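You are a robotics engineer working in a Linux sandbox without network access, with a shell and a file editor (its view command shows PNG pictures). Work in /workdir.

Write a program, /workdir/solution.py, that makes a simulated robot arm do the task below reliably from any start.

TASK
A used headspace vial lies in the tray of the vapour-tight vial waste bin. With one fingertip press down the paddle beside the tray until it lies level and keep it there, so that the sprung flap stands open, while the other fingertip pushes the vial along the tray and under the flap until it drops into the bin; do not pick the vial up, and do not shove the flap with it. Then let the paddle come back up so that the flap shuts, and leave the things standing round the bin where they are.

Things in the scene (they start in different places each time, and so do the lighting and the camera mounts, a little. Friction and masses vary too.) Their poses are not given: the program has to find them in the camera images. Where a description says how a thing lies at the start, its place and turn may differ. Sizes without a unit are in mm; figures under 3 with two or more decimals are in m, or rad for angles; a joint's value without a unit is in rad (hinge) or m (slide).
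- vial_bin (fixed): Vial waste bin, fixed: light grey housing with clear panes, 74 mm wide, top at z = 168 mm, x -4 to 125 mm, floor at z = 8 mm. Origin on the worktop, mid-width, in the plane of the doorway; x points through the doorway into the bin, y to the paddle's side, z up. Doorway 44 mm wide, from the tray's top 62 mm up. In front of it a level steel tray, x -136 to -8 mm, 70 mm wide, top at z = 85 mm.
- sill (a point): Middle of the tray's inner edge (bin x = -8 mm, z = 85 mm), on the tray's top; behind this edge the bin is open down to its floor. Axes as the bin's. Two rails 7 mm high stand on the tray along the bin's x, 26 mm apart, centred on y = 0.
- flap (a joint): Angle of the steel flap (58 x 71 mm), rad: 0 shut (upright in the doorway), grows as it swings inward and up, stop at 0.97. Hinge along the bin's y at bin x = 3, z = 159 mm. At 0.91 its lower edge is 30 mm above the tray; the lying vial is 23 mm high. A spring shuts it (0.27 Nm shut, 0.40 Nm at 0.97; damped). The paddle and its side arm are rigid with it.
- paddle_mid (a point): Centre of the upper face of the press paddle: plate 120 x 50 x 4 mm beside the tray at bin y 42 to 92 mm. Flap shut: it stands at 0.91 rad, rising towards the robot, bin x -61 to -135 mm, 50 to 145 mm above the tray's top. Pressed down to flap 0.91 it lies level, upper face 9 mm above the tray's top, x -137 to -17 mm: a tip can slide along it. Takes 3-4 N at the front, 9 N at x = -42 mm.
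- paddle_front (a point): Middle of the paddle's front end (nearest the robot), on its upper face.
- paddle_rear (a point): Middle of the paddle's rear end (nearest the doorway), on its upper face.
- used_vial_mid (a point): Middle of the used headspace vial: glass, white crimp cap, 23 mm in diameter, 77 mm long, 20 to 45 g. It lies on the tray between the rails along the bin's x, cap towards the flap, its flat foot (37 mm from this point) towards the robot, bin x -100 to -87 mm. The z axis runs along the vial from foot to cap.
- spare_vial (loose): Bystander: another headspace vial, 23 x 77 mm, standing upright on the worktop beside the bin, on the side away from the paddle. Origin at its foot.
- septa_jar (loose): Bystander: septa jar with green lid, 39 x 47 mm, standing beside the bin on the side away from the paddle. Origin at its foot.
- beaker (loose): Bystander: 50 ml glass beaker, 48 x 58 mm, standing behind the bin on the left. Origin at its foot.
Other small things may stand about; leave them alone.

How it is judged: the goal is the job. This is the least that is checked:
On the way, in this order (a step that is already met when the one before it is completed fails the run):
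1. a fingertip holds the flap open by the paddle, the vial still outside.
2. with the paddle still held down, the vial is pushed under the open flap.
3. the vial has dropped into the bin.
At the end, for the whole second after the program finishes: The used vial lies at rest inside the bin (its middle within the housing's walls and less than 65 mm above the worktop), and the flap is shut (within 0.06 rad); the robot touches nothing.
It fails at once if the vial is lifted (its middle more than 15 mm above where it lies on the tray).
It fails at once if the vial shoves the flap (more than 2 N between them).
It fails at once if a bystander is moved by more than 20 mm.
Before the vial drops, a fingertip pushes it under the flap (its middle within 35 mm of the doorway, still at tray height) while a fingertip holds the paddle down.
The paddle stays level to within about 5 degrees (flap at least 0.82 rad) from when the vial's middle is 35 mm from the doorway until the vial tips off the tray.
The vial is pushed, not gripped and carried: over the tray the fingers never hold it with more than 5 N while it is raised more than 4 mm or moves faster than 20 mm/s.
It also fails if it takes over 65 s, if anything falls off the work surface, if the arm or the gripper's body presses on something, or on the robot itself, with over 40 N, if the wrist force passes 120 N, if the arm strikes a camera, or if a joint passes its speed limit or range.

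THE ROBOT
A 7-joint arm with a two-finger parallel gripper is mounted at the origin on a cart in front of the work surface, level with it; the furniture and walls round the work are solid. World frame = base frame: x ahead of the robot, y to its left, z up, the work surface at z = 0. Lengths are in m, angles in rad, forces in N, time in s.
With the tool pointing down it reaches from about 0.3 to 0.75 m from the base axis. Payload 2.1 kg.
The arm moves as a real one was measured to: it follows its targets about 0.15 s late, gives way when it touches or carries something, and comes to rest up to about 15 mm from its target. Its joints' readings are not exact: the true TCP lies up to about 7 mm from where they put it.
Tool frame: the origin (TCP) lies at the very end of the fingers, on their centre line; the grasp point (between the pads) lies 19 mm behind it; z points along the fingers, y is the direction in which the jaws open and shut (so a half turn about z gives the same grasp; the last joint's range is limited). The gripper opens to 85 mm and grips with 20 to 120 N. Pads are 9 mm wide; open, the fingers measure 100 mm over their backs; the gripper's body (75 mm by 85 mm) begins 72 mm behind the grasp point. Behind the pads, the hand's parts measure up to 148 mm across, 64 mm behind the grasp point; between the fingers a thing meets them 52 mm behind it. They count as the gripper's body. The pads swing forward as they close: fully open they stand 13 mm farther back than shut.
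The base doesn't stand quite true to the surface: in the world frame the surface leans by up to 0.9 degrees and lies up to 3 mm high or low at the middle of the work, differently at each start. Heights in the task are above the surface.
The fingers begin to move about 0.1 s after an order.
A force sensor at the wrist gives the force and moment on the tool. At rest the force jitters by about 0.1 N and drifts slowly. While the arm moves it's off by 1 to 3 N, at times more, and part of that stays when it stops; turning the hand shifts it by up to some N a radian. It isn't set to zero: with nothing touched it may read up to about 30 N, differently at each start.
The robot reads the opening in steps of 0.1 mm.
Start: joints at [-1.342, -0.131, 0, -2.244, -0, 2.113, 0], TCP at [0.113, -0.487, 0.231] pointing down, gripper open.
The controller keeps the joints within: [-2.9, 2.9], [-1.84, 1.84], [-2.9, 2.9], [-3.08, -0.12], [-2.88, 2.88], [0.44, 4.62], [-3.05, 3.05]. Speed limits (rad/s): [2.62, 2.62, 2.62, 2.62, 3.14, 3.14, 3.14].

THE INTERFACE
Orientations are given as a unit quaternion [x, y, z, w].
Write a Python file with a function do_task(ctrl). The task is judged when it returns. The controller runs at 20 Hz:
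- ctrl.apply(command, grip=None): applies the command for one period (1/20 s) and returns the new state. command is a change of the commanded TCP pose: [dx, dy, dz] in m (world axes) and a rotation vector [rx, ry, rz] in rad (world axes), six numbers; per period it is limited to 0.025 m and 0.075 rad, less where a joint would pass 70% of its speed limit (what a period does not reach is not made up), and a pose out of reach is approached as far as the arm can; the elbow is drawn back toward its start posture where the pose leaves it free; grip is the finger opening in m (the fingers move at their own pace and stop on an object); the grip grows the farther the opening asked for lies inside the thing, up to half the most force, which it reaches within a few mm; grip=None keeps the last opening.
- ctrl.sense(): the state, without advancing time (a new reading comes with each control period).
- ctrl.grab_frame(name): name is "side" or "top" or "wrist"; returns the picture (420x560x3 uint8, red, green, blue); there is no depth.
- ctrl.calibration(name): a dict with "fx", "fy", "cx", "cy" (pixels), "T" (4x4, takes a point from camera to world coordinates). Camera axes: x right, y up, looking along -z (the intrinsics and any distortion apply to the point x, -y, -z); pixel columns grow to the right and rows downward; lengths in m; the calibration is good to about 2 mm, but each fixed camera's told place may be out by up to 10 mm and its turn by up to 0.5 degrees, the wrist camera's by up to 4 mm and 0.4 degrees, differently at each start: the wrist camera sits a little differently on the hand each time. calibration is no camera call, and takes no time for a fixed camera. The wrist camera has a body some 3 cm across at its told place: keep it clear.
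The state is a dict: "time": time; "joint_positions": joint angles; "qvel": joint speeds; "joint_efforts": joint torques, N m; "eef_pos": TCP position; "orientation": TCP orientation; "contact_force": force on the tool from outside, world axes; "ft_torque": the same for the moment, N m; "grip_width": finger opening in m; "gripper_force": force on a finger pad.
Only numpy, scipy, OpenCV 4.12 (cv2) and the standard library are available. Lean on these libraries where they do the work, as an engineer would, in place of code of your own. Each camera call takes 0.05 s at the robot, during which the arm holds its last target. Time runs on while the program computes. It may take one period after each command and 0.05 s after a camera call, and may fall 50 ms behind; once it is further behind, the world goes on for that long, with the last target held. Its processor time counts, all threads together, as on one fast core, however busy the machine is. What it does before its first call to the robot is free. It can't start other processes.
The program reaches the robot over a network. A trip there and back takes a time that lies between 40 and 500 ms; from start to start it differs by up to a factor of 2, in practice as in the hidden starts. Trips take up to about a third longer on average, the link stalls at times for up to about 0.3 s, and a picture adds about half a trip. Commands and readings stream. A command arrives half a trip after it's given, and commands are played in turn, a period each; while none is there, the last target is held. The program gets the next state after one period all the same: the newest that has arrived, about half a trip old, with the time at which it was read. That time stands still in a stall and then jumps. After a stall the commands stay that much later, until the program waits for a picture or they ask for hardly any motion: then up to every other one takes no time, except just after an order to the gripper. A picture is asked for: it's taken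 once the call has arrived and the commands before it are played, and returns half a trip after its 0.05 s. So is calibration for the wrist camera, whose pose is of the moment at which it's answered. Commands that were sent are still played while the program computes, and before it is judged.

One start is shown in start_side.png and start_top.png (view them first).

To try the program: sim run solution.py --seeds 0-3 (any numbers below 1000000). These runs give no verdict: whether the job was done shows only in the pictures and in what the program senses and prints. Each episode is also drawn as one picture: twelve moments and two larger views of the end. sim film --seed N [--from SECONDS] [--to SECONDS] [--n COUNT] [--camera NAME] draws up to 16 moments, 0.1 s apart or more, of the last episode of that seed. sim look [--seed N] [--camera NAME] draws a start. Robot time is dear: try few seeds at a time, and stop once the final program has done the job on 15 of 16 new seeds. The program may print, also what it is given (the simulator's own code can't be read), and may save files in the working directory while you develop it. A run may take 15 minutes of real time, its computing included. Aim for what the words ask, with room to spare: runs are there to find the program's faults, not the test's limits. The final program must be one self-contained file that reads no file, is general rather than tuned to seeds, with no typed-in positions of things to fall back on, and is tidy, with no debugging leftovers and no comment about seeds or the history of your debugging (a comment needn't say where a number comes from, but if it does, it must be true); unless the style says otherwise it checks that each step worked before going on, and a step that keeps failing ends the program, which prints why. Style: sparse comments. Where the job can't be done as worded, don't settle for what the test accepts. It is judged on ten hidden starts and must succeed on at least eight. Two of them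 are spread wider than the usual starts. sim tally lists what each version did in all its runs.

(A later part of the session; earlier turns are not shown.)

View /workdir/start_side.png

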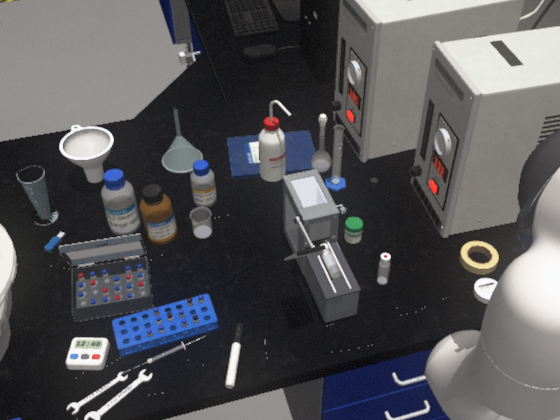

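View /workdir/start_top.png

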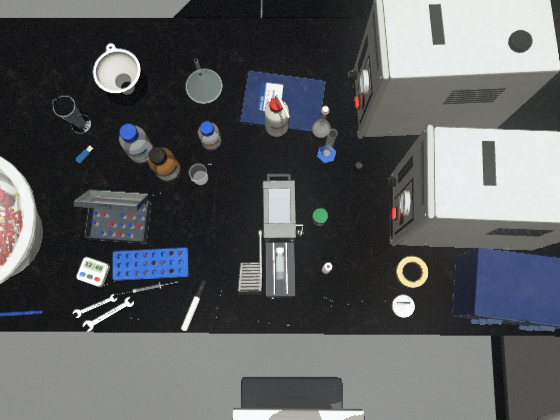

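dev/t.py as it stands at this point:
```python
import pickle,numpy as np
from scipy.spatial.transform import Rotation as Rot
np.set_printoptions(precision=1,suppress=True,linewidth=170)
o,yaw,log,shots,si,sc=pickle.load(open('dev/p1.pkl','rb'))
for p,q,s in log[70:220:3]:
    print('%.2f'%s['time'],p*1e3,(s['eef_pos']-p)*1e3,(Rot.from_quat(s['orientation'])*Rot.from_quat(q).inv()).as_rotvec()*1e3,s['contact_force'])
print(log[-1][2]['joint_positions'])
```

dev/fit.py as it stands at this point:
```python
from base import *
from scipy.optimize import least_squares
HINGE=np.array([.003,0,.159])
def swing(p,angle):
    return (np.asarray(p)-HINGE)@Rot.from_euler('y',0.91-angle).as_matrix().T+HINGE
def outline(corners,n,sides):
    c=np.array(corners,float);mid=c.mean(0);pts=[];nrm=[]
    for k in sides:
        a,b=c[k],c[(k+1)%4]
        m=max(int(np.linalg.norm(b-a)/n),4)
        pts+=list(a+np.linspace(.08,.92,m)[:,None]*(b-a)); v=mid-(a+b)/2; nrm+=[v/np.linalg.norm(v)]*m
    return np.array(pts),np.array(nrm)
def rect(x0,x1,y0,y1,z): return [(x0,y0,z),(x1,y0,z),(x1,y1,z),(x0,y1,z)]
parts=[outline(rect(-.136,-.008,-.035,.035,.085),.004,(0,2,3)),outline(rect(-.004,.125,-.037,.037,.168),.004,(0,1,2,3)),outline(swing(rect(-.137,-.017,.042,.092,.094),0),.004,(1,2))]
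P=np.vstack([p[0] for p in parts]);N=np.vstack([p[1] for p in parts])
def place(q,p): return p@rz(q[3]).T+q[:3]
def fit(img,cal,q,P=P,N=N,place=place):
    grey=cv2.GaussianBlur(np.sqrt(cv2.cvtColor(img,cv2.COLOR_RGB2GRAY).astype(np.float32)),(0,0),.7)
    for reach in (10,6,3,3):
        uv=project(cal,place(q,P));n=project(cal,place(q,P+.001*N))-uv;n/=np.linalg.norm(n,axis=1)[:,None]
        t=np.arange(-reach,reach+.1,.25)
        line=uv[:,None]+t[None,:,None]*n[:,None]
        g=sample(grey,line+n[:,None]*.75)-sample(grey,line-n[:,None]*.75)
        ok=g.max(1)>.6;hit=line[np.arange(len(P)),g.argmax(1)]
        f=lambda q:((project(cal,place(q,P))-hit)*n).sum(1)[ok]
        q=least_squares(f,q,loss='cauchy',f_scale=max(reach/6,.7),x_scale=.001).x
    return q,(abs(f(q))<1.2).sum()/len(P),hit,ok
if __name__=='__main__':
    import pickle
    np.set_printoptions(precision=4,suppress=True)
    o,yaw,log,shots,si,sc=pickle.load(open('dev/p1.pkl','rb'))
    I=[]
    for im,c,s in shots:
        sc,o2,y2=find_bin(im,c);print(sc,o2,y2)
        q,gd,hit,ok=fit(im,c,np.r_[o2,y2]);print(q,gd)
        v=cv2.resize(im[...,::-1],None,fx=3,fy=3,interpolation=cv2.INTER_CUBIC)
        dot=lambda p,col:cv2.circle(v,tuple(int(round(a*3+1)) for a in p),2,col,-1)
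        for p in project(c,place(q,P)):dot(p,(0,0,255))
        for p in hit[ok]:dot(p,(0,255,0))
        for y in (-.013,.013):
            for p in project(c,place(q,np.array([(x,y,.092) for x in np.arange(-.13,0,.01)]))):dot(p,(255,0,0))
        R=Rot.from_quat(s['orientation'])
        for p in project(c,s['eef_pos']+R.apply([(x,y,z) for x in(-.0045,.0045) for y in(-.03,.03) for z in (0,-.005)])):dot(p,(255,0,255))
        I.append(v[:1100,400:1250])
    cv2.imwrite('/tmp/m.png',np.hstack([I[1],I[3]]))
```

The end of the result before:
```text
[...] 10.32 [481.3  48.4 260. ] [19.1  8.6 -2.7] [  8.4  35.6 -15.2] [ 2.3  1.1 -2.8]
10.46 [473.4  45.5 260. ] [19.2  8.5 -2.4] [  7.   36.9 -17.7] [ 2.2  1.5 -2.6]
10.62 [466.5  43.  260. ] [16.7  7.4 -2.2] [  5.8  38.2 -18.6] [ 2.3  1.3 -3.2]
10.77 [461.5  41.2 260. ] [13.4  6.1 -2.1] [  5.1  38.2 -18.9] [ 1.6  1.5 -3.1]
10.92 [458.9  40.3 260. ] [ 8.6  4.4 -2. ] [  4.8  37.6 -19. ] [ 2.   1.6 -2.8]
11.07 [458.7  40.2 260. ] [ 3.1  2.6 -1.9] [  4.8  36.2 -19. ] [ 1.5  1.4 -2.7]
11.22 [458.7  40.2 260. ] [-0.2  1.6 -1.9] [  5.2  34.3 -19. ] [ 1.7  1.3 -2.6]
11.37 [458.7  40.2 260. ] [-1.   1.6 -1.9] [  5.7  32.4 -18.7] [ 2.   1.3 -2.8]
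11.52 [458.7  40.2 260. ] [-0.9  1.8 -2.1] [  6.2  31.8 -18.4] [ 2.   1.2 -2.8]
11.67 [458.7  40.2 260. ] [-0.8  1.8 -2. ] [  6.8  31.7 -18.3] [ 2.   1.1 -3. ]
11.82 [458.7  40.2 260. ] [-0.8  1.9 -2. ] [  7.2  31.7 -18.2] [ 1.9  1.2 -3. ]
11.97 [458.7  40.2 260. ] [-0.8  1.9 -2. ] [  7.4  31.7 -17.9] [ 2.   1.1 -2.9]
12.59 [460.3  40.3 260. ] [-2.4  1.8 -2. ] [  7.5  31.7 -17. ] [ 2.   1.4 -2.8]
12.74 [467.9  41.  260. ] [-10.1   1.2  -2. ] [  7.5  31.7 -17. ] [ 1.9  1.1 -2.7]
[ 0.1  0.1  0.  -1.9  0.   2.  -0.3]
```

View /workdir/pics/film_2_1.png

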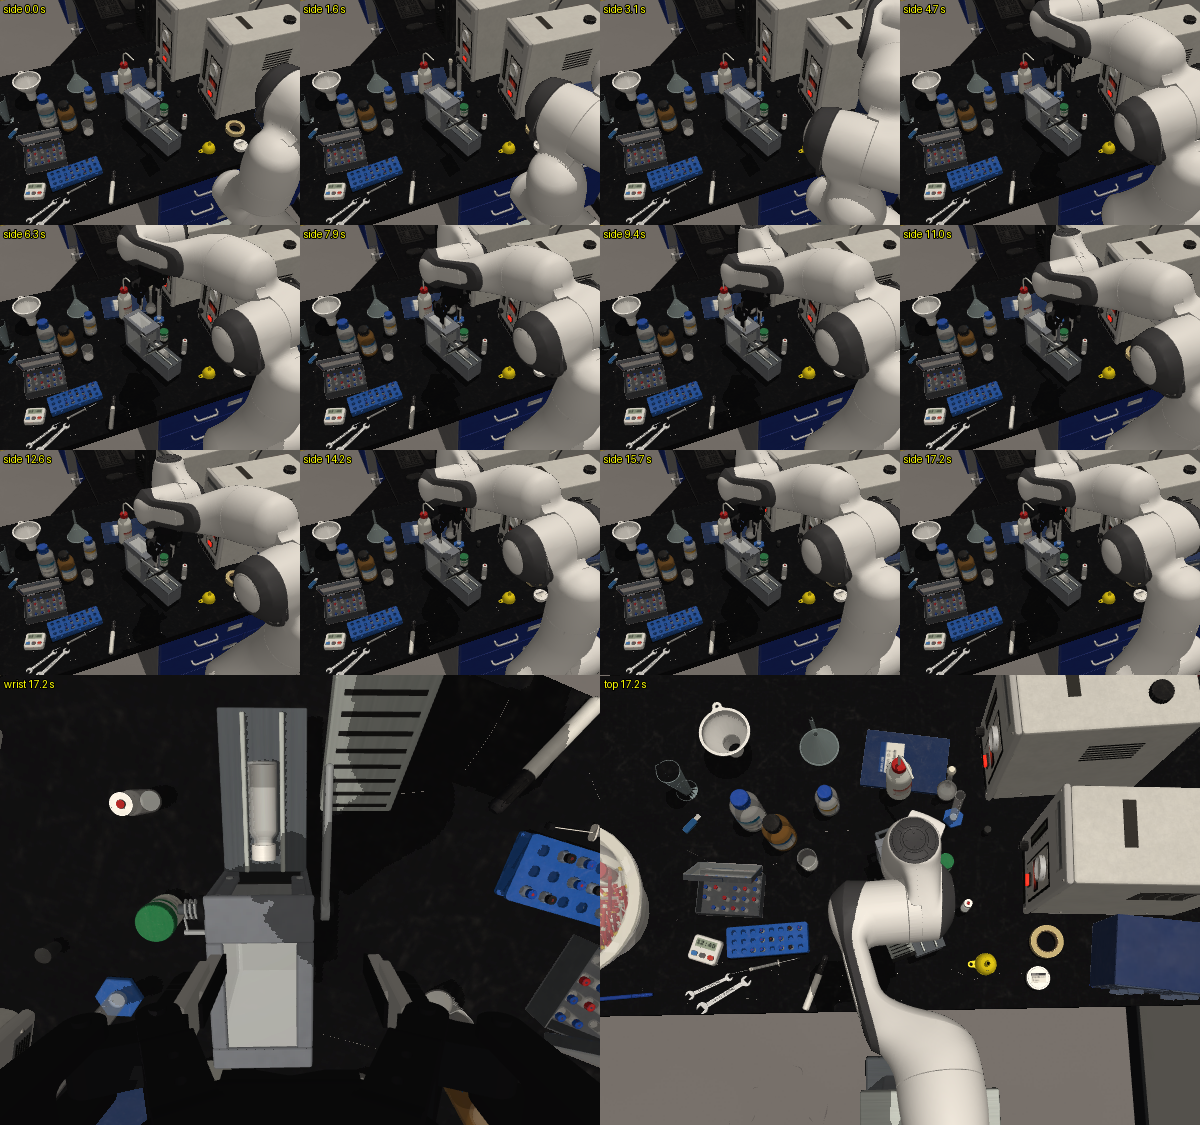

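```bash
cd /workdir; cat > solution.py <<'E'
"""Hold the bin's paddle down with one fingertip and push the used vial in with the other."""
from collections import deque

import cv2
import numpy as np
from scipy.optimize import least_squares
from scipy.spatial.transform import Rotation as Rot

DT = 0.05

# Bin frame
HINGE = np.array([0.003, 0.0, 0.159])
LEVEL = 0.91
TRAY_Z, PADDLE_Z, LID_Z = 0.085, 0.094, 0.168

OPENING = 0.060
TIP_Y = OPENING / 2 + 0.003
TIP_BACK = 0.0053
TIP_HALF_WIDTH = 0.0045

PRESS_X = -0.117
PUSH_X = -0.040


class Failure(Exception):
    pass


def rz(yaw):
    return Rot.from_euler("z", yaw).as_matrix()


def place(pose, points):
    return np.asarray(points) @ rz(pose[3]).T + pose[:3]


def unplace(pose, points):
    return (np.asarray(points) - pose[:3]) @ rz(pose[3])


def swing(points, angle):
    """Where points of the level paddle lie at the given flap angle."""
    return Rot.from_euler("y", LEVEL - angle).apply(np.asarray(points) - HINGE) + HINGE


def hand_down(yaw):
    return Rot.from_euler("xz", [np.pi, yaw])


def edge(start, end, bright_side):
    """Points along a straight edge, each with a partner just inside its brighter side."""
    count = max(int(np.linalg.norm(np.subtract(end, start)) / 0.003), 4)
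    points = np.linspace(start, end, count)
    return np.stack([points, points + 0.001 * np.array(bright_side)], axis=1)


TRAY_EDGES = np.vstack(
    [edge((-0.136, -0.031, TRAY_Z), (-0.136, 0.031, TRAY_Z), (1, 0, 0))]
    + [edge((-0.132, s * 0.035, TRAY_Z), (-0.020, s * 0.035, TRAY_Z), (0, -s, 0)) for s in (-1, 1)])
LID_EDGES = np.vstack(
    [edge((0.125, -0.033, LID_Z), (0.125, 0.033, LID_Z), (-1, 0, 0))]
    + [edge((0.005, s * 0.037, LID_Z), (0.120, s * 0.037, LID_Z), (0, -s, 0)) for s in (-1, 1)])
PAD_EDGES = np.vstack([edge((-TIP_HALF_WIDTH, s * OPENING / 2, -0.012),
                            (-TIP_HALF_WIDTH, s * OPENING / 2, -0.036), (0, s, 0)) for s in (-1, 1)])


class View:
    def __init__(self, ctrl, name):
        grey = cv2.cvtColor(ctrl.grab_frame(name), cv2.COLOR_RGB2GRAY)
        self.grey = cv2.GaussianBlur(np.sqrt(grey.astype(np.float32)), (0, 0), 0.7)
        self.cal = ctrl.calibration(name)
        self.T = np.array(self.cal["T"])

    def project(self, points):
        p = (points - self.T[:3, 3]) @ self.T[:3, :3]
        return np.stack([self.cal["cx"] - self.cal["fx"] * p[..., 0] / p[..., 2],
                         self.cal["cy"] + self.cal["fy"] * p[..., 1] / p[..., 2]], axis=-1)

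    def sample(self, pixels):
        return cv2.remap(self.grey, pixels.astype(np.float32), None, cv2.INTER_LINEAR)

    def search_bin(self, centre, radius, yaws):
        """Correlate the lid and the railed tray, each in a plan view at its own height."""
        cell = 0.003
        x, y = np.mgrid[-50:48, -17:18] * cell
        lid = (x > -0.004) & (x < 0.125) & (abs(y) < 0.037)
        tray = 1.0 * ((x > -0.136) & (abs(y) < 0.035)) + ((x > -0.13) & (abs(abs(y) - 0.015) < 0.002))
        parts = [(LID_Z, lid, 52, 98), (TRAY_Z + 0.003, tray, 0, 42)]
        n = int(radius / cell)
        gx, gy = np.mgrid[-50 - n:48 + n, -17 - n:18 + n] * cell
        found = []
        for yaw in yaws:
            grid = place([*centre, 0, yaw], np.dstack([gx, gy, 0 * gx]))
            score = sum(cv2.matchTemplate(self.sample(self.project(grid[a:b + 2 * n] + [0, 0, z])),
                                          shape[a:b].astype(np.float32), cv2.TM_CCOEFF_NORMED)
                        for z, shape, a, b in parts) / len(parts)
            i, j = np.unravel_index(score.argmax(), score.shape)
            found.append((score[i, j], np.r_[grid[i + 50, j + 17], yaw]))
        return max(found, key=lambda f: f[0])

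    def fit_edges(self, model, guess, reaches):
        """Fit model(parameters), a set of edges, to the picture. Also returns the share that fits."""
        params = np.array(guess, float)
        for reach in reaches:
            pixels, inside = self.project(model(params)).transpose(1, 0, 2)
            normal = (inside - pixels) / np.linalg.norm(inside - pixels, axis=1, keepdims=True)
            scan = pixels[:, None] + np.arange(-reach, reach + 0.1, 0.25)[:, None] * normal[:, None]
            rise = self.sample(scan + 0.75 * normal[:, None]) - self.sample(scan - 0.75 * normal[:, None])
            hits = scan[np.arange(len(scan)), rise.argmax(axis=1)]
            seen = rise.max(axis=1) > 0.5

            def misses(p):
                return ((self.project(model(p)[:, 0]) - hits) * normal).sum(axis=1) * seen

            params = least_squares(misses, params, loss="cauchy", f_scale=max(reach / 6, 0.7),
                                   x_scale=0.001, max_nfev=25).x
        return params, np.mean(seen & (abs(misses(params)) < 1.2))


class Arm:
    """Follows a reference pose, slowly trimming out the arm's sag and stiction."""

    def __init__(self, ctrl):
        self.ctrl = ctrl
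        self.state = ctrl.sense()
        self.ref, self.ref_turn = self.pos, self.turn
        self.sent, self.sent_turn = self.pos, self.turn
        self.trail = deque([self.ref], maxlen=18)
        self.trim = np.zeros(6)
        self.force_zero = None

    @property
    def pos(self):
        return np.array(self.state["eef_pos"])

    @property
    def turn(self):
        return Rot.from_quat(self.state["orientation"])

    @property
    def force(self):
        return np.array(self.state["contact_force"]) - self.force_zero

    def step(self, ref, trim=True):
        self.ref = ref
        self.trail.append(ref)
        if trim:
            # Measured against the nearest recent reference, so that lag does not count as error.
            miss = min((p - self.pos for p in self.trail), key=np.linalg.norm)
            self.trim += 0.9 * DT * np.r_[miss, (self.ref_turn * self.turn.inv()).as_rotvec()]
            limit = np.repeat([0.025, 0.1], 3)
            self.trim = np.clip(self.trim, -limit, limit)
        pos, turn = ref + self.trim[:3], Rot.from_rotvec(self.trim[3:]) * self.ref_turn
        command = np.r_[pos - self.sent, (turn * self.sent_turn.inv()).as_rotvec()]
        self.sent, self.sent_turn = pos, turn
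        self.state = self.ctrl.apply(command, OPENING)

    def follow(self, path, seconds):
        for u in ease(seconds):
            self.step(path(u))

    def move(self, goal, seconds):
        start = self.ref
        self.follow(lambda u: start + u * (goal - start), seconds)

    def travel(self, goal, turn, seconds):
        start, start_turn = self.ref, self.ref_turn
        spin = (turn * start_turn.inv()).as_rotvec()
        for u in ease(seconds):
            self.ref_turn = Rot.from_rotvec(u * spin) * start_turn
            self.step(start + u * (goal - start), trim=False)

    def hold(self, seconds, trim=True):
        for _ in range(round(seconds / DT)):
            self.step(self.ref, trim)


def ease(seconds):
    """Progress from 0 to 1 at each period: constant speed with ramps at both ends."""
    t = np.arange(0.5, max(round(seconds / DT), 1)) * DT
    speed = np.minimum(np.minimum(t, t[::-1]), 0.6)
    return np.cumsum(speed) / speed.sum()


def tcp_on_paddle(x, angle):
    """TCP (bin frame) with a fingertip's near corner on the paddle, at x when that lies level."""
    corner = swing([x - TIP_HALF_WIDTH, TIP_Y, PADDLE_Z], angle)
    return corner + [TIP_HALF_WIDTH, 0, TIP_BACK * -1]


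def do_task(ctrl):
    arm = Arm(ctrl)
    score, pose = View(ctrl, "top").search_bin((0.55, 0), 0.24, np.radians(np.arange(-51, 52, 3)))
    print("top", score, pose)
    arm.travel(np.array([0.22, -0.36, 0.38]), hand_down(-1.0), 1.5)
    arm.travel(place(pose, [-0.02, 0, 0.31]), hand_down(pose[3]), 2.8)
    arm.hold(1.0, False)
    view = View(ctrl, "wrist")
    arm.hold(DT, False)
    shift, share = view.fit_edges(lambda p: arm.pos + (PAD_EDGES + [*p, 0]) @ arm.turn.as_matrix().T, [0, 0], (14, 6, 3))
    print("pads", shift, share)
    view.T[:3, 3] -= arm.turn.apply([*shift, 0])
    score, pose = view.search_bin(pose[:2], 0.045, pose[3] + np.radians(np.arange(-6, 7, 2)))
    print("wrist", score, pose)
    pose, share = view.fit_edges(lambda p: place(p, np.vstack([TRAY_EDGES, LID_EDGES])), pose, (8, 4, 3))
    print("fit", pose, share)
    ctrl.mark("pose", pose)
    arm.travel(place(pose, tcp_on_paddle(PRESS_X, 0) + [0, 0, 0.035]), hand_down(pose[3]), 1.5)
    arm.hold(0.6, False)
    arm.hold(1.2)
    View(ctrl, "wrist")
    arm.move(place(pose, tcp_on_paddle(PRESS_X, 0)), 1.5)
    arm.follow(lambda u: place(pose, tcp_on_paddle(PRESS_X, u * LEVEL)), 5)
    arm.hold(2)
    View(ctrl, "wrist")
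    arm.move(place(pose, tcp_on_paddle(-0.085, LEVEL)), 3)
    arm.hold(1.0)
    View(ctrl, "wrist")
    arm.move(place(pose, tcp_on_paddle(PUSH_X, LEVEL)), 5)
    arm.hold(2)
    View(ctrl, "wrist")
    arm.follow(lambda u: place(pose, tcp_on_paddle(PUSH_X, (1 - u) * LEVEL)), 4)
    arm.move(place(pose, [-0.05, TIP_Y, 0.27]), 2)
    arm.hold(1)
    View(ctrl, "wrist")
E
cat > dev/hook.py <<'E'

import pickle as _pk, time as _tm
np.set_printoptions(precision=4,suppress=True)
_task=do_task
class _C:
    def __init__(s,c): s.c=c;s.log=[];s.shots=[];s.marks={};s.sum=np.zeros(6)
    def sense(s): return s.c.sense()
    def mark(s,k,v): s.marks[k]=v
    def apply(s,cmd,grip=None):
        st=s.c.apply(cmd,grip);s.sum=s.sum+cmd;s.log.append((s.sum,st));return st
    def grab_frame(s,n):
        im=s.c.grab_frame(n);s.shots.append([n,im,None,None,len(s.log)]);return im
    def calibration(s,n):
        c=s.c.calibration(n)
        if s.shots and s.shots[-1][0]==n: s.shots[-1][2:4]=[c,s.c.sense()]
        return c
def do_task(ctrl):
    global _CC
    c=_CC=_C(ctrl);s0=ctrl.sense()
    try: _task(c)
    finally:
        tag='%05d'%(int(abs(s0['contact_force'][0])*1e6)%100000)
        print('log',tag)
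        _pk.dump((s0,c.log,c.shots,c.marks),open('/workdir/dev/log_%s.pkl'%tag,'wb'))
E
cat > dev/show.py <<'E'
import pickle,sys,cv2,numpy as np
sys.path.insert(0,'/workdir')
from solution import *
np.set_printoptions(precision=1,suppress=True,linewidth=190,formatter={'float':lambda v:'%6.1f'%v})
s0,log,shots,m=pickle.load(open('dev/log_%s.pkl'%sys.argv[1],'rb'))
pose=m['pose'];R=rz(pose[3]);i0=shots[1][4]
f0=log[i0+55][1]['contact_force']
if len(sys.argv)>2:
  for c,s in log[i0::int(sys.argv[2])]:
    p=unplace(pose,s['eef_pos'])+[0,0,TIP_BACK];cm=unplace(pose,s0['eef_pos']+c[:3])+[0,0,TIP_BACK]
    print('%5.2f'%s['time'],p*1e3,(cm-p)*1e3,(Rot.from_quat(s['orientation'])*hand_down(pose[3]).inv()).as_rotvec()@R*1e3,(s['contact_force']-f0)@R,'%.1f'%(s['grip_width']*1e3))
I=[cv2.resize(s[1][...,::-1],None,fx=1.2,fy=1.2,interpolation=cv2.INTER_CUBIC) for s in shots[1:]]
while len(I)%3:I.append(0*I[0])
cv2.imwrite('/tmp/m.png',np.vstack([np.hstack(I[k:k+3]) for k in range(0,len(I),3)]))
E
cat solution.py dev/hook.py > dev/run.py; sim run dev/run.py --seeds 1 | tee /tmp/o; python3 dev/show.py $(grep -oP 'log \K\d+' /tmp/o) 6
```

View /tmp/m.png

```text
seed 1: ran (39.79 s, 0.13 s of it while the program computed)
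  peaks (forces smoothed over 0.04 s; joint_speed as a share of its limit): {'wrist_N': 5.67, 'joint_speed': 0.19}
  printed:
    top 0.78946745 [0.5847 0.0519 0.     0.3665]
    pads [-0.0145  0.0014] 0.07142857142857142
    wrist 0.8343846 [0.6105 0.0322 0.     0.3316]
    fit [0.6091 0.0328 0.0012 0.3467] 0.9270833333333334
    log 54007
seed 1 drawn, picture: /workdir/pics/film_3_1.png
1 run
 6.18 [ -37.4   28.4  312.2] [   0.9   -2.6    1.8] [  10.5   -5.3    2.5] [  -0.1    0.0    0.5] 60.0
 6.48 [ -37.4   28.3  312.2] [  -6.0   -1.9   -3.3] [  10.4   -5.3    2.4] [  -0.1    0.1    0.4] 60.0
 6.78 [ -40.0   27.6  308.9] [ -24.4    0.6  -15.4] [  11.9    1.3    1.9] [   0.0    0.3    0.5] 60.0
 7.08 [ -59.2   27.8  291.1] [ -33.1    2.8  -18.1] [  17.1   35.7   -0.3] [   0.5   -0.0    0.4] 60.0
 7.38 [ -88.9   28.2  271.7] [ -24.3    4.2  -14.1] [   6.7   45.7   -4.5] [  -0.2   -0.1    0.1] 60.0
 7.68 [-112.9   28.9  255.3] [  -7.3    4.1   -2.9] [  -1.9   44.3   -8.7] [  -0.1   -0.6    0.1] 60.0
 7.98 [-121.7   29.6  249.8] [   1.5    3.4    2.6] [  -5.7   37.3  -10.7] [   0.2   -0.3    0.3] 60.0
 8.28 [-121.5   30.0  250.0] [   1.3    3.0    2.4] [  -5.0   33.6  -10.1] [   0.3    0.0    0.3] 60.0
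 8.58 [-121.4   30.3  250.1] [   1.5    3.5    3.0] [  -3.2   32.7   -9.7] [   0.2   -0.0    0.2] 60.0
 8.88 [-120.7   30.6  250.2] [   1.0    3.9    3.5] [  -3.4   27.1   -9.0] [   0.1   -0.1    0.3] 60.0
 9.18 [-120.8   30.9  251.0] [   1.2    4.2    3.1] [  -4.7   19.3   -6.6] [   0.3   -0.2    0.3] 60.0
 9.48 [-120.8   31.2  251.5] [   1.4    4.4    3.0] [  -5.5   13.0   -3.9] [   0.2   -0.0    0.2] 60.0
10.27 [-120.8   31.5  251.8] [   1.5    4.5   -0.2] [  -5.6    7.7   -1.5] [   0.1   -0.1    0.2] 60.0
10.56 [-121.0   31.8  249.7] [   1.9    4.6   -6.9] [  -5.0    6.2   -0.9] [   0.1   -0.1    0.1] 60.0
10.86 [-122.3   32.6  242.5] [   3.6    4.1  -11.3] [  -4.3    2.7   -0.3] [   0.3    0.3    0.6] 60.0
11.17 [-124.2   33.5  232.2] [   6.2    3.2   -9.9] [  -4.6   -2.8    0.1] [   0.1   -0.2    0.5] 60.0
11.47 [-124.2   33.8  223.7] [   7.3    2.7   -4.2] [  -4.3   -6.3    0.4] [   0.3   -0.2    0.1] 60.0
11.77 [-122.9   33.5  220.0] [   6.0    2.7   -2.6] [  -3.2   -6.7    0.5] [   0.1   -0.0    0.2] 60.0
12.07 [-122.8   33.5  219.0] [   4.2    2.7   -7.6] [  -2.1   -5.8    0.3] [   0.0   -0.3    0.4] 60.0
12.37 [-124.1   33.3  213.0] [   3.2    2.7  -10.0] [   0.1   -2.0   -0.1] [  -0.1   -0.1    0.3] 60.0
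12.67 [-125.5   33.3  205.6] [   2.6    2.7  -11.2] [   0.6   -2.6   -0.2] [   0.4    0.2    2.2] 60.0
12.97 [-127.6   33.3  197.7] [   3.0    2.5  -11.8] [   1.1   -2.9   -0.2] [   0.4    0.1    2.1] 60.0
13.27 [-129.4   33.4  189.2] [   3.4    2.3  -12.0] [   1.9   -2.3   -0.1] [   0.6    0.3    2.0] 60.0
13.57 [-130.9   33.6  180.7] [   4.1    2.1  -12.0] [   2.5   -1.7   -0.0] [   0.1   -0.2    2.2] 60.0
13.87 [-131.8   33.7  172.2] [   4.7    1.8  -12.0] [   3.1   -1.3    0.0] [   0.2    0.1    1.9] 60.0
14.17 [-132.3   33.8  163.7] [   5.4    1.5  -12.2] [   3.6   -1.0    0.1] [   0.0   -0.1    2.8] 60.0
14.47 [-132.3   33.9  155.2] [   6.1    1.1  -12.2] [   4.1   -0.8    0.1] [  -0.3    0.5    2.1] 60.0
14.77 [-131.7   34.0  146.7] [   6.7    0.7  -12.3] [   4.5   -0.8    0.6] [  -0.3    0.1    2.1] 60.0
15.07 [-130.5   34.2  138.2] [   7.2    0.3  -12.3] [   4.8   -1.0    1.3] [  -0.4    0.1    2.6] 60.0
15.36 [-128.8   34.3  130.0] [   7.7   -0.1  -12.6] [   5.1   -1.4    2.4] [  -0.3   -0.0    2.6] 60.0
15.67 [-126.4   34.4  121.5] [   8.0   -0.5  -12.4] [   5.2   -2.7    3.8] [  -0.4    0.6    2.5] 60.0
15.97 [-123.5   34.5  113.5] [   8.1   -1.0  -12.3] [   4.5   -6.1    5.5] [   0.1    0.5    3.2] 60.0
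16.27 [-120.3   34.6  106.0] [   6.7   -1.6   -9.7] [   3.3  -11.4    7.5] [   1.0    1.1    3.4] 60.0
16.57 [-117.8   34.6  101.1] [   4.1   -2.0   -5.9] [   3.6  -11.6    8.8] [   0.7    1.0    3.5] 60.0
16.87 [-117.1   34.6   99.8] [   2.8   -2.4   -4.8] [   4.2  -10.0    9.1] [   0.9    1.2    3.8] 60.0
17.17 [-117.1   34.6   99.7] [   2.6   -2.9   -5.9] [   4.2  -10.0    9.1] [   0.8    1.4    3.9] 60.0
17.47 [-116.9   34.6   99.2] [   2.3   -3.3   -6.8] [   4.5   -9.2    9.2] [   1.4    1.6    4.1] 60.0
17.77 [-116.4   34.6   98.0] [   1.7   -3.7   -6.9] [   5.1   -7.4    6.6] [   1.5    1.8    4.2] 60.0
18.07 [-116.0   34.6   97.0] [   1.1   -4.1   -6.9] [   5.7   -5.9    3.2] [   1.9    1.9    4.6] 60.0
18.37 [-115.7   34.5   96.3] [   0.5   -4.5   -6.9] [   6.0   -4.9    0.5] [   2.2    1.5    4.8] 60.0
19.15 [-115.5   34.5   95.7] [   0.4   -4.9   -6.8] [   6.3   -4.1   -2.1] [   2.3    1.6    4.8] 60.0
19.45 [-115.4   34.6   95.6] [   2.5   -5.4   -7.1] [   6.4   -3.9   -2.4] [   2.2    1.3    4.9] 60.0
19.75 [-114.5   34.6   94.4] [   5.6   -5.8   -6.3] [   6.9   -2.4   -2.0] [   0.8    1.4    4.3] 60.0
20.05 [-112.9   34.6   92.2] [   8.0   -6.2   -4.0] [   7.7    0.3   -0.7] [  -0.9    1.6    3.2] 60.0
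20.35 [-110.9   34.2   90.5] [  10.0   -6.2   -1.5] [   5.5    2.8    2.1] [  -1.7    1.3    2.3] 60.0
20.65 [-107.5   32.6   90.6] [  10.6   -4.8   -0.7] [   2.1    1.3    1.6] [  -3.2    1.0    2.7] 60.0
20.95 [-103.9   32.6   91.0] [  10.9   -4.6   -0.2] [   0.3   -1.1    0.6] [  -3.3    1.0    2.2] 60.0
21.25 [ -99.2   32.5   91.7] [  10.2   -4.5   -0.2] [  -0.9   -5.0    0.3] [  -3.3    1.1    2.0] 60.0
21.55 [ -94.4   32.5   92.4] [   9.0   -4.3   -0.4] [  -1.9   -8.9    0.3] [  -3.3    1.4    2.6] 60.0
21.85 [ -90.3   32.4   93.0] [   6.5   -4.0   -0.6] [  -2.0   -9.0    0.5] [  -3.0    0.9    2.7] 60.0
22.15 [ -86.1   31.3   94.1] [   2.4   -2.6   -1.7] [  -3.4  -11.5    1.7] [  -2.1    0.4    2.8] 60.0
22.45 [ -86.0   31.3   94.1] [   2.4   -2.2   -1.6] [  -2.9   -8.2    1.7] [  -2.2    0.1    2.7] 60.0
22.75 [ -86.1   31.3   94.1] [   2.6   -1.7   -1.6] [  -2.5   -5.6    1.3] [  -2.2   -0.2    2.8] 60.0
23.54 [ -85.5   31.5   94.2] [   2.3   -1.4   -1.7] [  -2.1   -2.9    0.5] [  -2.1   -0.4    3.0] 60.0
23.83 [ -85.5   31.5   94.2] [   3.8   -1.0   -1.8] [  -2.1   -2.6    0.4] [  -2.2   -0.8    2.9] 60.0
24.14 [ -84.2   31.8   94.3] [   5.3   -1.0   -2.0] [  -2.0   -2.4    0.5] [  -2.3   -0.4    2.8] 60.0
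24.44 [ -81.7   32.3   94.3] [   5.8   -1.2   -2.1] [  -1.7   -1.6    0.7] [  -2.3   -0.4    2.8] 60.0
24.74 [ -78.8   32.7   94.2] [   6.0   -1.4   -2.1] [  -1.2   -0.5    0.9] [  -2.1   -0.4    2.9] 60.0
25.04 [ -76.0   32.9   94.2] [   6.3   -1.6   -2.1] [  -0.8    0.4    1.0] [  -2.4   -0.3    3.0] 60.0
25.34 [ -73.1   33.0   94.2] [   6.4   -1.7   -2.1] [  -0.5    0.9    1.1] [  -2.5   -0.1    3.0] 60.0
25.64 [ -70.2   33.1   94.2] [   6.6   -1.8   -2.2] [  -0.3    1.2    1.1] [  -2.5   -0.3    3.0] 60.0
25.94 [ -67.3   33.1   94.2] [   6.7   -1.9   -2.2] [  -0.2    1.3    1.0] [  -2.5   -0.1    3.3] 60.0
26.24 [ -64.4   33.1   94.2] [   6.8   -1.9   -2.3] [  -0.1    1.2    0.9] [  -2.4   -0.2    3.1] 60.0
26.54 [ -61.4   33.1   94.2] [   6.9   -1.9   -2.4] [  -0.0    1.1    0.9] [  -2.8   -0.2    3.0] 60.0
26.84 [ -58.4   33.1   94.3] [   6.9   -1.9   -2.6] [  -0.0    0.7    0.8] [  -3.0   -0.1    3.4] 60.0
27.14 [ -55.6   33.1   94.2] [   7.2   -1.9   -2.6] [   0.2    1.1    0.8] [  -3.0   -0.3    3.3] 60.0
27.44 [ -52.7   33.1   94.2] [   7.3   -2.0   -2.6] [   0.4    1.2    0.7] [  -3.1    0.1    3.6] 60.0
27.74 [ -49.8   33.1   94.3] [   7.5   -2.0   -2.7] [   0.5    1.2    0.7] [  -3.2   -0.1    4.0] 60.0
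28.04 [ -46.9   33.1   94.3] [   7.4   -2.0   -2.8] [   0.6    1.2    0.6] [  -3.0   -0.1    3.7] 60.0
28.34 [ -44.3   33.1   94.3] [   6.0   -2.1   -2.9] [   0.7    1.5    0.6] [  -3.0   -0.3    3.8] 60.0
28.63 [ -43.0   33.1   94.1] [   4.8   -2.1   -2.7] [   0.8    2.0    0.6] [  -3.4   -0.2    3.8] 60.0
28.94 [ -42.9   33.1   94.0] [   4.9   -2.1   -2.7] [   0.7    2.1    0.5] [  -3.3   -0.2    3.9] 60.0
29.24 [ -42.8   33.1   94.0] [   5.6   -2.1   -2.7] [   0.5    2.2    0.3] [  -3.3    0.0    3.7] 60.0
29.54 [ -42.5   33.1   93.9] [   6.0   -2.1   -2.6] [   0.4    2.1    0.4] [  -3.4   -0.1    3.8] 60.0
29.84 [ -42.0   33.1   93.7] [   6.1   -2.1   -2.3] [   0.4    2.0    0.4] [  -3.7   -0.2    3.6] 60.0
30.13 [ -40.9   33.0   94.2] [   5.4   -2.1   -2.7] [  -0.1    0.6    0.3] [  -3.5    0.0    3.9] 60.0
30.44 [ -40.5   33.0   94.2] [   5.3   -2.1   -2.9] [  -0.2    0.3    0.2] [  -3.3    0.2    4.1] 60.0
31.23 [ -40.3   33.0   94.1] [   3.8   -2.1   -1.8] [  -0.3    0.2    0.3] [  -3.3    0.2    4.1] 60.0
31.52 [ -40.4   33.0   94.1] [   0.1   -2.1    1.3] [  -0.3    0.3    0.2] [  -3.3    0.5    4.3] 60.0
31.82 [ -40.5   32.9   94.1] [  -4.5   -2.0    5.7] [  -0.1    1.0    0.0] [  -3.1    1.2    5.0] 60.0
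32.12 [ -42.2   32.4   95.9] [  -7.1   -1.4    8.8] [   0.4    5.0   -1.5] [  -2.6    0.5    3.4] 60.0
32.42 [ -43.3   30.8  101.7] [ -10.4    0.6    7.8] [  -1.1    2.5   -4.4] [  -1.7    0.4    3.7] 60.0
32.73 [ -46.2   31.1  103.4] [ -12.1    0.8   11.1] [  -1.4    2.7   -5.0] [   0.1   -0.1    0.3] 60.0
33.02 [ -49.2   31.3  108.3] [ -13.7    1.2   12.1] [  -3.1   -2.3   -6.0] [   0.0    0.1    0.4] 60.0
33.33 [ -53.7   31.8  114.4] [ -13.5    1.1   11.9] [  -4.0   -4.0   -7.0] [   0.1   -0.3    0.7] 60.0
33.62 [ -58.1   32.3  120.5] [ -12.7    0.9   11.8] [  -4.1   -3.0   -8.1] [   0.1    0.0    0.4] 60.0
33.92 [ -61.7   32.6  126.5] [ -11.8    0.7   11.7] [  -4.1   -1.7   -9.2] [  -0.1   -0.0    0.3] 60.0
34.23 [ -64.6   32.8  132.6] [ -11.1    0.6   11.7] [  -4.1   -0.7  -10.2] [  -0.1   -0.1    0.3] 60.0
34.52 [ -66.8   32.9  138.7] [ -10.4    0.5   11.0] [  -4.2    0.0  -11.0] [   0.2   -0.1    0.3] 60.0
34.83 [ -68.5   33.0  144.4] [  -9.7    0.4    7.6] [  -4.2    0.5  -11.7] [   0.2   -0.3    0.2] 60.0
35.12 [ -69.7   33.0  147.0] [  -8.7    0.4    8.3] [  -4.1    1.2  -10.7] [   0.3    0.0    0.4] 60.0
35.42 [ -70.4   32.9  148.7] [  -5.9    0.5   22.8] [  -4.3    0.9   -7.3] [   0.4   -0.1    0.3] 60.0
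35.73 [ -70.0   32.8  163.8] [  -2.1    0.7   33.3] [  -6.0   -4.6   -4.4] [  -0.3   -0.3    0.2] 60.0
36.02 [ -66.4   31.6  190.3] [  -1.1    2.0   32.3] [  -7.1   -7.4   -3.0] [  -0.2   -0.3    0.1] 60.0
36.33 [ -62.1   30.3  216.4] [  -0.3    3.8   31.5] [  -6.9   -5.5   -2.4] [   0.1   -0.5    0.1] 60.0
36.62 [ -57.5   29.9  241.9] [  -1.1    5.1   25.0] [  -6.6   -3.4   -0.9] [  -0.2    0.0    0.5] 60.0
36.92 [ -53.7   30.5  262.0] [  -3.3    5.3   11.3] [  -5.9   -0.3    1.7] [   0.2   -0.1    0.6] 60.0
37.23 [ -52.9   31.1  269.2] [  -3.7    5.3    4.0] [  -5.0    3.3    3.1] [   0.1   -0.1    0.4] 60.0
37.52 [ -53.1   31.5  269.3] [  -3.0    5.4    4.0] [  -4.6    4.5    3.6] [   0.2    0.0    0.2] 60.0
37.83 [ -53.1   31.7  269.3] [  -2.3    5.5    5.4] [  -4.6    4.5    4.1] [   0.1   -0.1    0.3] 60.0
```

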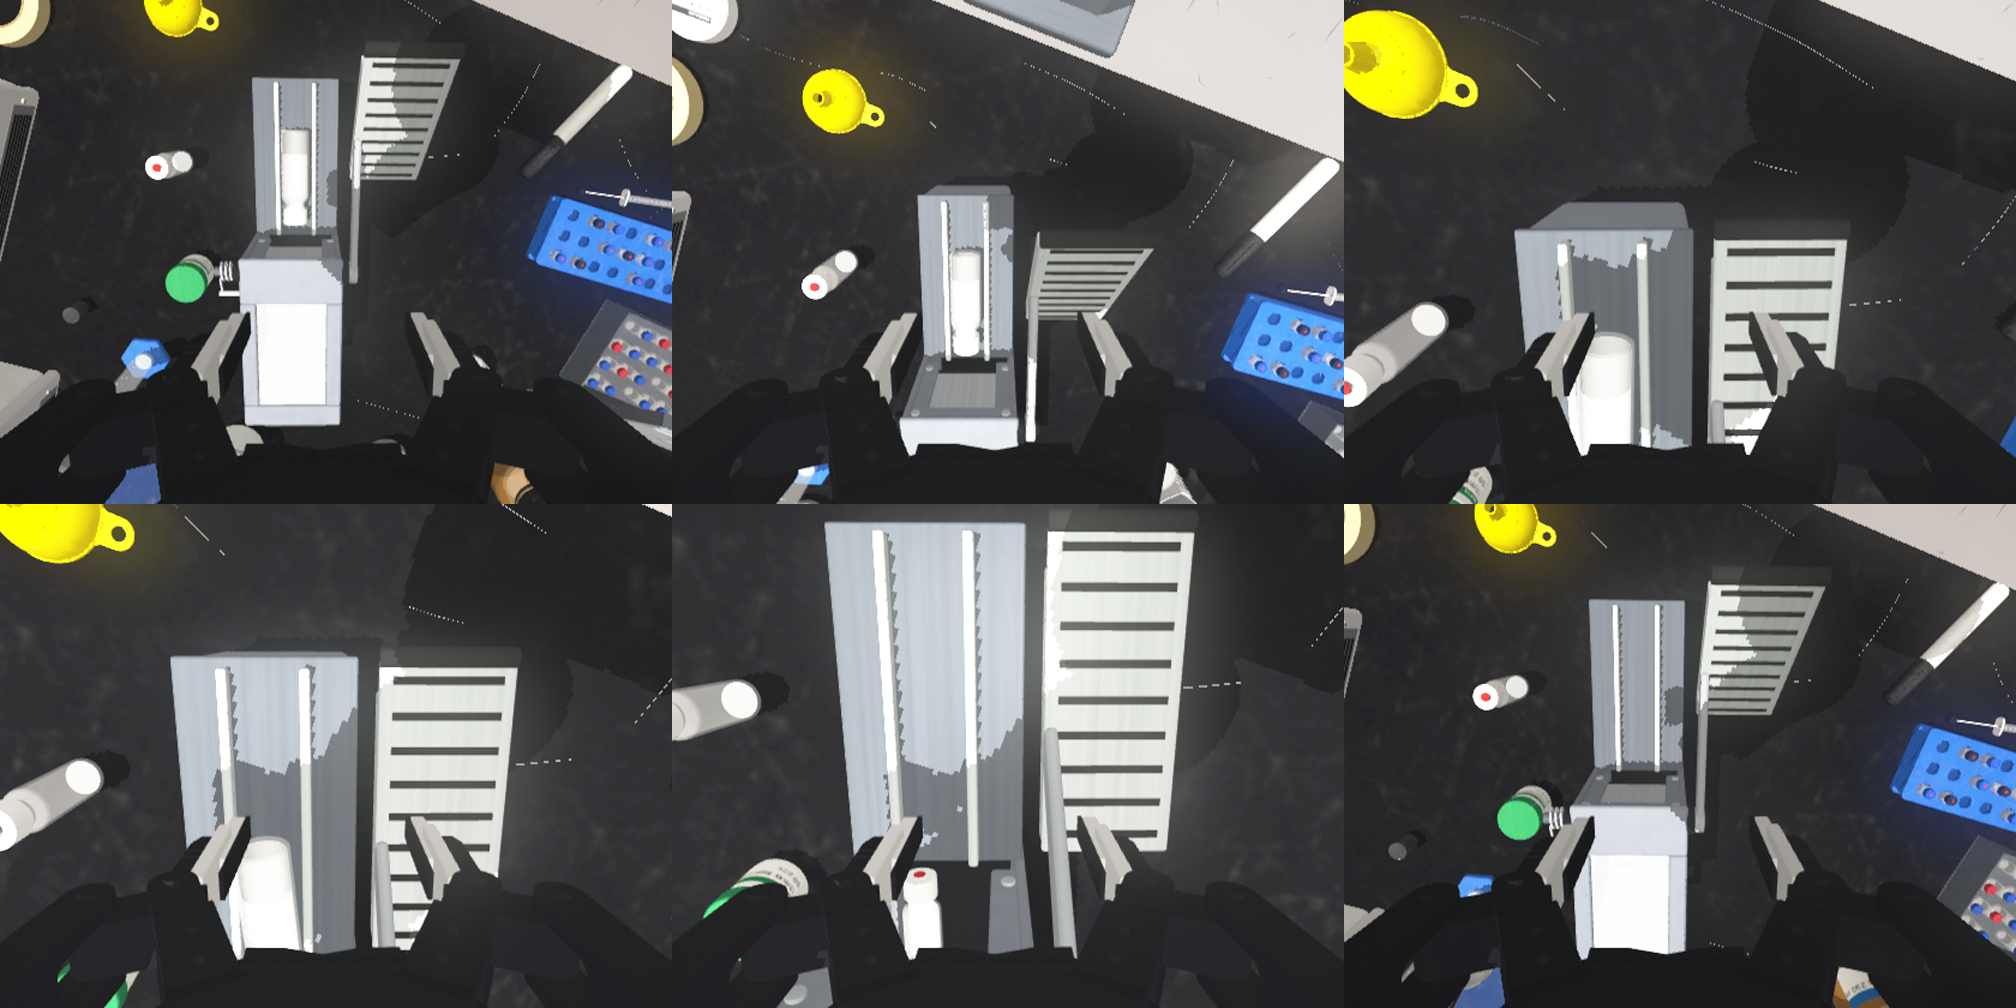

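```bash
cd /workdir; cat > dev/lib.py <<'E'
import pickle,sys,cv2,numpy as np
sys.path.insert(0,'/workdir')
from solution import *
np.set_printoptions(precision=4,suppress=True,linewidth=190)
class F:
    def __init__(s,sh): s.sh=sh
    def grab_frame(s,n): return s.sh[1]
    def calibration(s,n): return s.sh[2]
def load(t): return pickle.load(open('/workdir/dev/log_%s.pkl'%t,'rb'))
def draw(sh,view,sets,box,k=4):
    v=cv2.resize(sh[1][...,::-1],None,fx=k,fy=k,interpolation=cv2.INTER_CUBIC)
    for pts,col in zip(sets,[(0,0,255),(0,255,0),(255,0,255),(255,128,0)]):
        for p in view.project(pts): cv2.circle(v,tuple(int(round(a*k+(k-1)/2)) for a in p),2,col,-1)
    return v[box[1]*k:box[3]*k,box[0]*k:box[2]*k]
E
cat > dev/t.py <<'E'
from lib import *
s0,log,shots,m=load('54007');I=[]
q=np.array([.5958,.028,.001,.3467])
for sh in shots[1:]:
    v=View(F(sh),'wrist');s=sh[3];R=Rot.from_quat(s['orientation'])
    p,g=v.fit_edges(lambda p:place(p,TRAY_EDGES),q,(16,8,4,3))
    print(p,g,unplace(p,s['eef_pos']),R.inv().apply(v.T[:3,3]-s['eef_pos']))
    pad=np.array([edge((.042-.179,.042,.094),(-.137,.092,.094),(1,0,0))[:,0]])[0]
    pad=np.vstack([pad,np.linspace((-.137,.092,.094),(-.017,.092,.094),30),np.linspace((-.137,.042,.094),(-.017,.042,.094),30)])
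    I.append(draw(sh,v,[place(p,TRAY_EDGES[:,0]),s['eef_pos']+R.apply(PAD_EDGES[:,0]),place(p,pad)],(120,110,450,380)))
cv2.imwrite('/tmp/m.png',I[3])
E
python3 dev/t.py
```

View /tmp/m.png

```text
[ 0.5959  0.0256 -0.0009  0.3387] 1.0 [-0.0227  0.0305  0.309 ] [-0.0686  0.0003 -0.1701]
[0.5894 0.0261 0.0004 0.3418] 0.9468085106382979 [-0.1002  0.0307  0.2474] [-0.0686  0.0003 -0.1701]
[0.5953 0.0336 0.0008 0.3466] 0.6914893617021277 [-0.1027  0.0291  0.0909] [-0.0686  0.0003 -0.1701]
[0.5939 0.033  0.0011 0.3475] 0.8191489361702128 [-0.0712  0.0262  0.089 ] [-0.0686  0.0003 -0.1701]
[0.5899 0.0308 0.0009 0.3482] 0.9787234042553191 [-0.0215  0.0285  0.0892] [-0.0686  0.0003 -0.1701]
[0.5965 0.0272 0.0008 0.3402] 1.0 [-0.0383  0.0324  0.2664] [-0.0686  0.0003 -0.1701]
```

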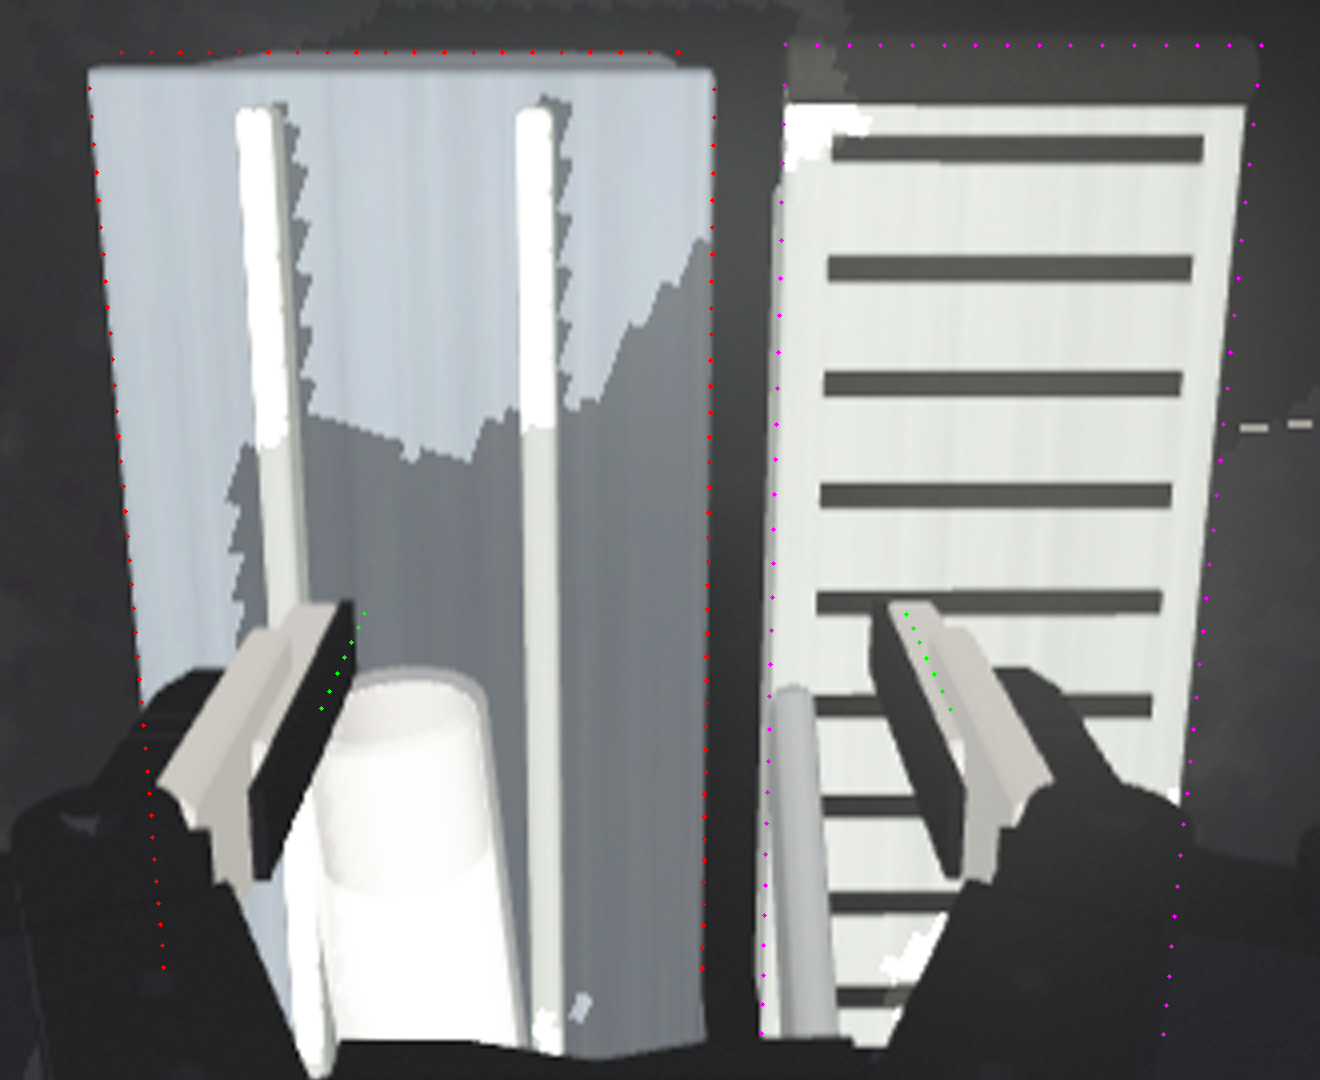

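```bash
cd /workdir; cat > dev/t.py <<'E'
from lib import *
s0,log,shots,m=load('54007');I=[]
q=np.array([.5958,.028,.001,.3467])
PE=np.vstack([edge((-.0045,s*.032,-.010),(-.0045,s*.032,-.038),(0,s,0)) for s in (-1,1)])
sides=np.vstack([edge((-.128,.092,.094),(-.02,.092,.094),(0,-1,0)),edge((-.128,.042,.094),(-.09,.042,.094),(0,1,0))])
for k,sh in enumerate(shots[1:]):
    v=View(F(sh),'wrist');s=sh[3];R=Rot.from_quat(s['orientation'])
    for r in ((14,),(14,6,3),(10,5,3)):
        print('pads',r,v.fit_edges(lambda p:s['eef_pos']+(PE+[*p,0])@R.as_matrix().T,[0,0],r))
    p,g=v.fit_edges(lambda p:place(p,TRAY_EDGES),q,(16,8,4,3))
    sw=lambda E,a:swing(E.reshape(-1,3),a).reshape(E.shape)
    a0=.91 if k in(2,3,4) else 0
    a,g=v.fit_edges(lambda a:place(p,sw(sides[:36],a[0])),[a0],(8,4,3));print(k,'angle',a,g)
    if a0==0:a=[0]
    x=np.arange(-.145,-.01,.0001)
    pr=v.sample(v.project(place(p,swing(np.c_[x,0*x+.062,0*x+.094],a[0])))[None])[0]
    from scipy.signal import find_peaks
    d=pr[8:]-pr[:-8]
    print(' up',x[4+find_peaks(d,1.2,distance=30)[0]]*1e3);print(' dn',x[4+find_peaks(-d,1.2,distance=30)[0]]*1e3)
    y=np.arange(-.04,.1,.0001)
    for nm,P in (('tray',np.c_[0*y-.12,y,0*y+.092]),('pad',swing(np.c_[0*y-.1155,y,0*y+.094],a[0]))):
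        pr=v.sample(v.project(place(p,P))[None])[0];d=pr[8:]-pr[:-8]
        print(nm,' up',y[4+find_peaks(d,.6,distance=20)[0]]*1e3,' dn',y[4+find_peaks(-d,.6,distance=20)[0]]*1e3)
E
python3 dev/t.py
```

```text
pads (14,) (array([0.027 , 0.0026]), np.float64(1.0))
pads (14, 6, 3) (array([0.0271, 0.0043]), np.float64(0.05555555555555555))
pads (10, 5, 3) (array([0.027 , 0.0043]), np.float64(0.05555555555555555))
0 angle [-0.0924] 1.0
 up [-131.7 -125.3 -112.3  -98.9  -85.2  -72.7  -59.   -47.1]
 dn [-127.8 -115.  -102.   -88.6  -75.1  -62.9  -49.6]
tray  up [-34.4 -17.  -11.2  13.7  49.4  51.4]  dn [-13.1  16.6  34.9  58.1]
pad  up [-14.6  43.8  90.6]  dn [32.6 49.8 62.9 95.2]
pads (14,) (array([0.0271, 0.0026]), np.float64(1.0))
pads (14, 6, 3) (array([0.0271, 0.0026]), np.float64(0.0))
pads (10, 5, 3) (array([0.0269, 0.0026]), np.float64(0.0))
1 angle [-0.0609] 0.3333333333333333
 up [-106.1]
 dn [-96.3]
tray  up [-33.7 -17.3  12.9]  dn [-13.   17.2  35.2]
pad  up [-9.7  0.8  4.7 20.1 23.5 43.7]  dn [ 3.4 22.2 28.4 33.4 45.6]
pads (14,) (array([0.0267, 0.0026]), np.float64(1.0))
pads (14, 6, 3) (array([0.0202, 0.0036]), np.float64(0.05555555555555555))
pads (10, 5, 3) (array([0.0167, 0.0037]), np.float64(0.16666666666666666))
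2 angle [0.9092] 0.4444444444444444
 up [-133.8 -127.7 -114.8  -81.9  -75.6  -62.9  -50. ]
 dn [-130.9 -117.7  -96.5  -78.7  -65.9  -52.9  -48.   -15.5]
tray  up [-32.5 -16.8  13.3  41.5]  dn [-18.1 -12.   17.3  34.6  92.9]
pad  up [-31.7 -16.1  13.4  41.3  87.9]  dn [-17.4 -11.4  17.4  34.6  47.4  92. ]
pads (14,) (array([0.0265, 0.0026]), np.float64(1.0))
pads (14, 6, 3) (array([43.43  ,  2.1701]), np.float64(0.0))
pads (10, 5, 3) (array([107.5228,   5.3683]), np.float64(0.0))
3 angle [0.9332] 0.7222222222222222
 up [-132.1 -126.  -112.8  -99.7  -86.5  -73.8  -44.6  -34.9]
 dn [-129.  -115.9 -102.8  -89.7  -76.6  -60.   -37.8  -27.2]
tray  up [-32.6 -16.9 -10.7  13.3  18.1  41.3]  dn [-13.   17.2  34.5  91.9]
pad  up [-32.9 -17.1 -10.8  13.2  18.   41.4  88. ]  dn [-13.4  17.1  32.2  34.8  47.5  92. ]
pads (14,) (array([0.0268, 0.0026]), np.float64(1.0))
pads (14, 6, 3) (array([0.0282, 0.0055]), np.float64(0.16666666666666666))
pads (10, 5, 3) (array([0.0246, 0.0055]), np.float64(0.2222222222222222))
4 angle [0.94] 0.9722222222222222
 up [-136.6 -128.  -121.9 -108.7  -95.7  -82.7  -69.4  -56.4  -43.5  -30.5]
 dn [-125.  -111.8  -98.6  -85.7  -72.4  -59.5  -46.6  -33.4  -15.7]
tray  up [-32.3 -16.8 -10.7  13.5  18.2  42.2  87.3]  dn [-13.1  17.3  34.8  47.4  91.7]
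pad  up [-33.  -16.9 -11.1  13.3  19.5  41.6]  dn [-13.5  17.1  34.9  92.2]
pads (14,) (array([0.027 , 0.0026]), np.float64(1.0))
pads (14, 6, 3) (array([20.0839,  0.9451]), np.float64(0.0))
pads (10, 5, 3) (array([884.496 ,  41.6091]), np.float64(0.0))
5 angle [-0.0797] 1.0
 up [-131.5 -124.9 -111.4  -99.2  -85.6  -72.8  -59.7]
 dn [-127.9 -114.9 -101.9  -88.7  -76.   -15. ]
tray  up [-33.5 -17.   13.5  49.1]  dn [-13.5  16.9  35.2  76.9]
pad  up [-10.7   0.5   4.2  20.2  23.6  43.7  90.3]  dn [ 2.8 22.4 34.1 49.8 58.5 95. ]
```

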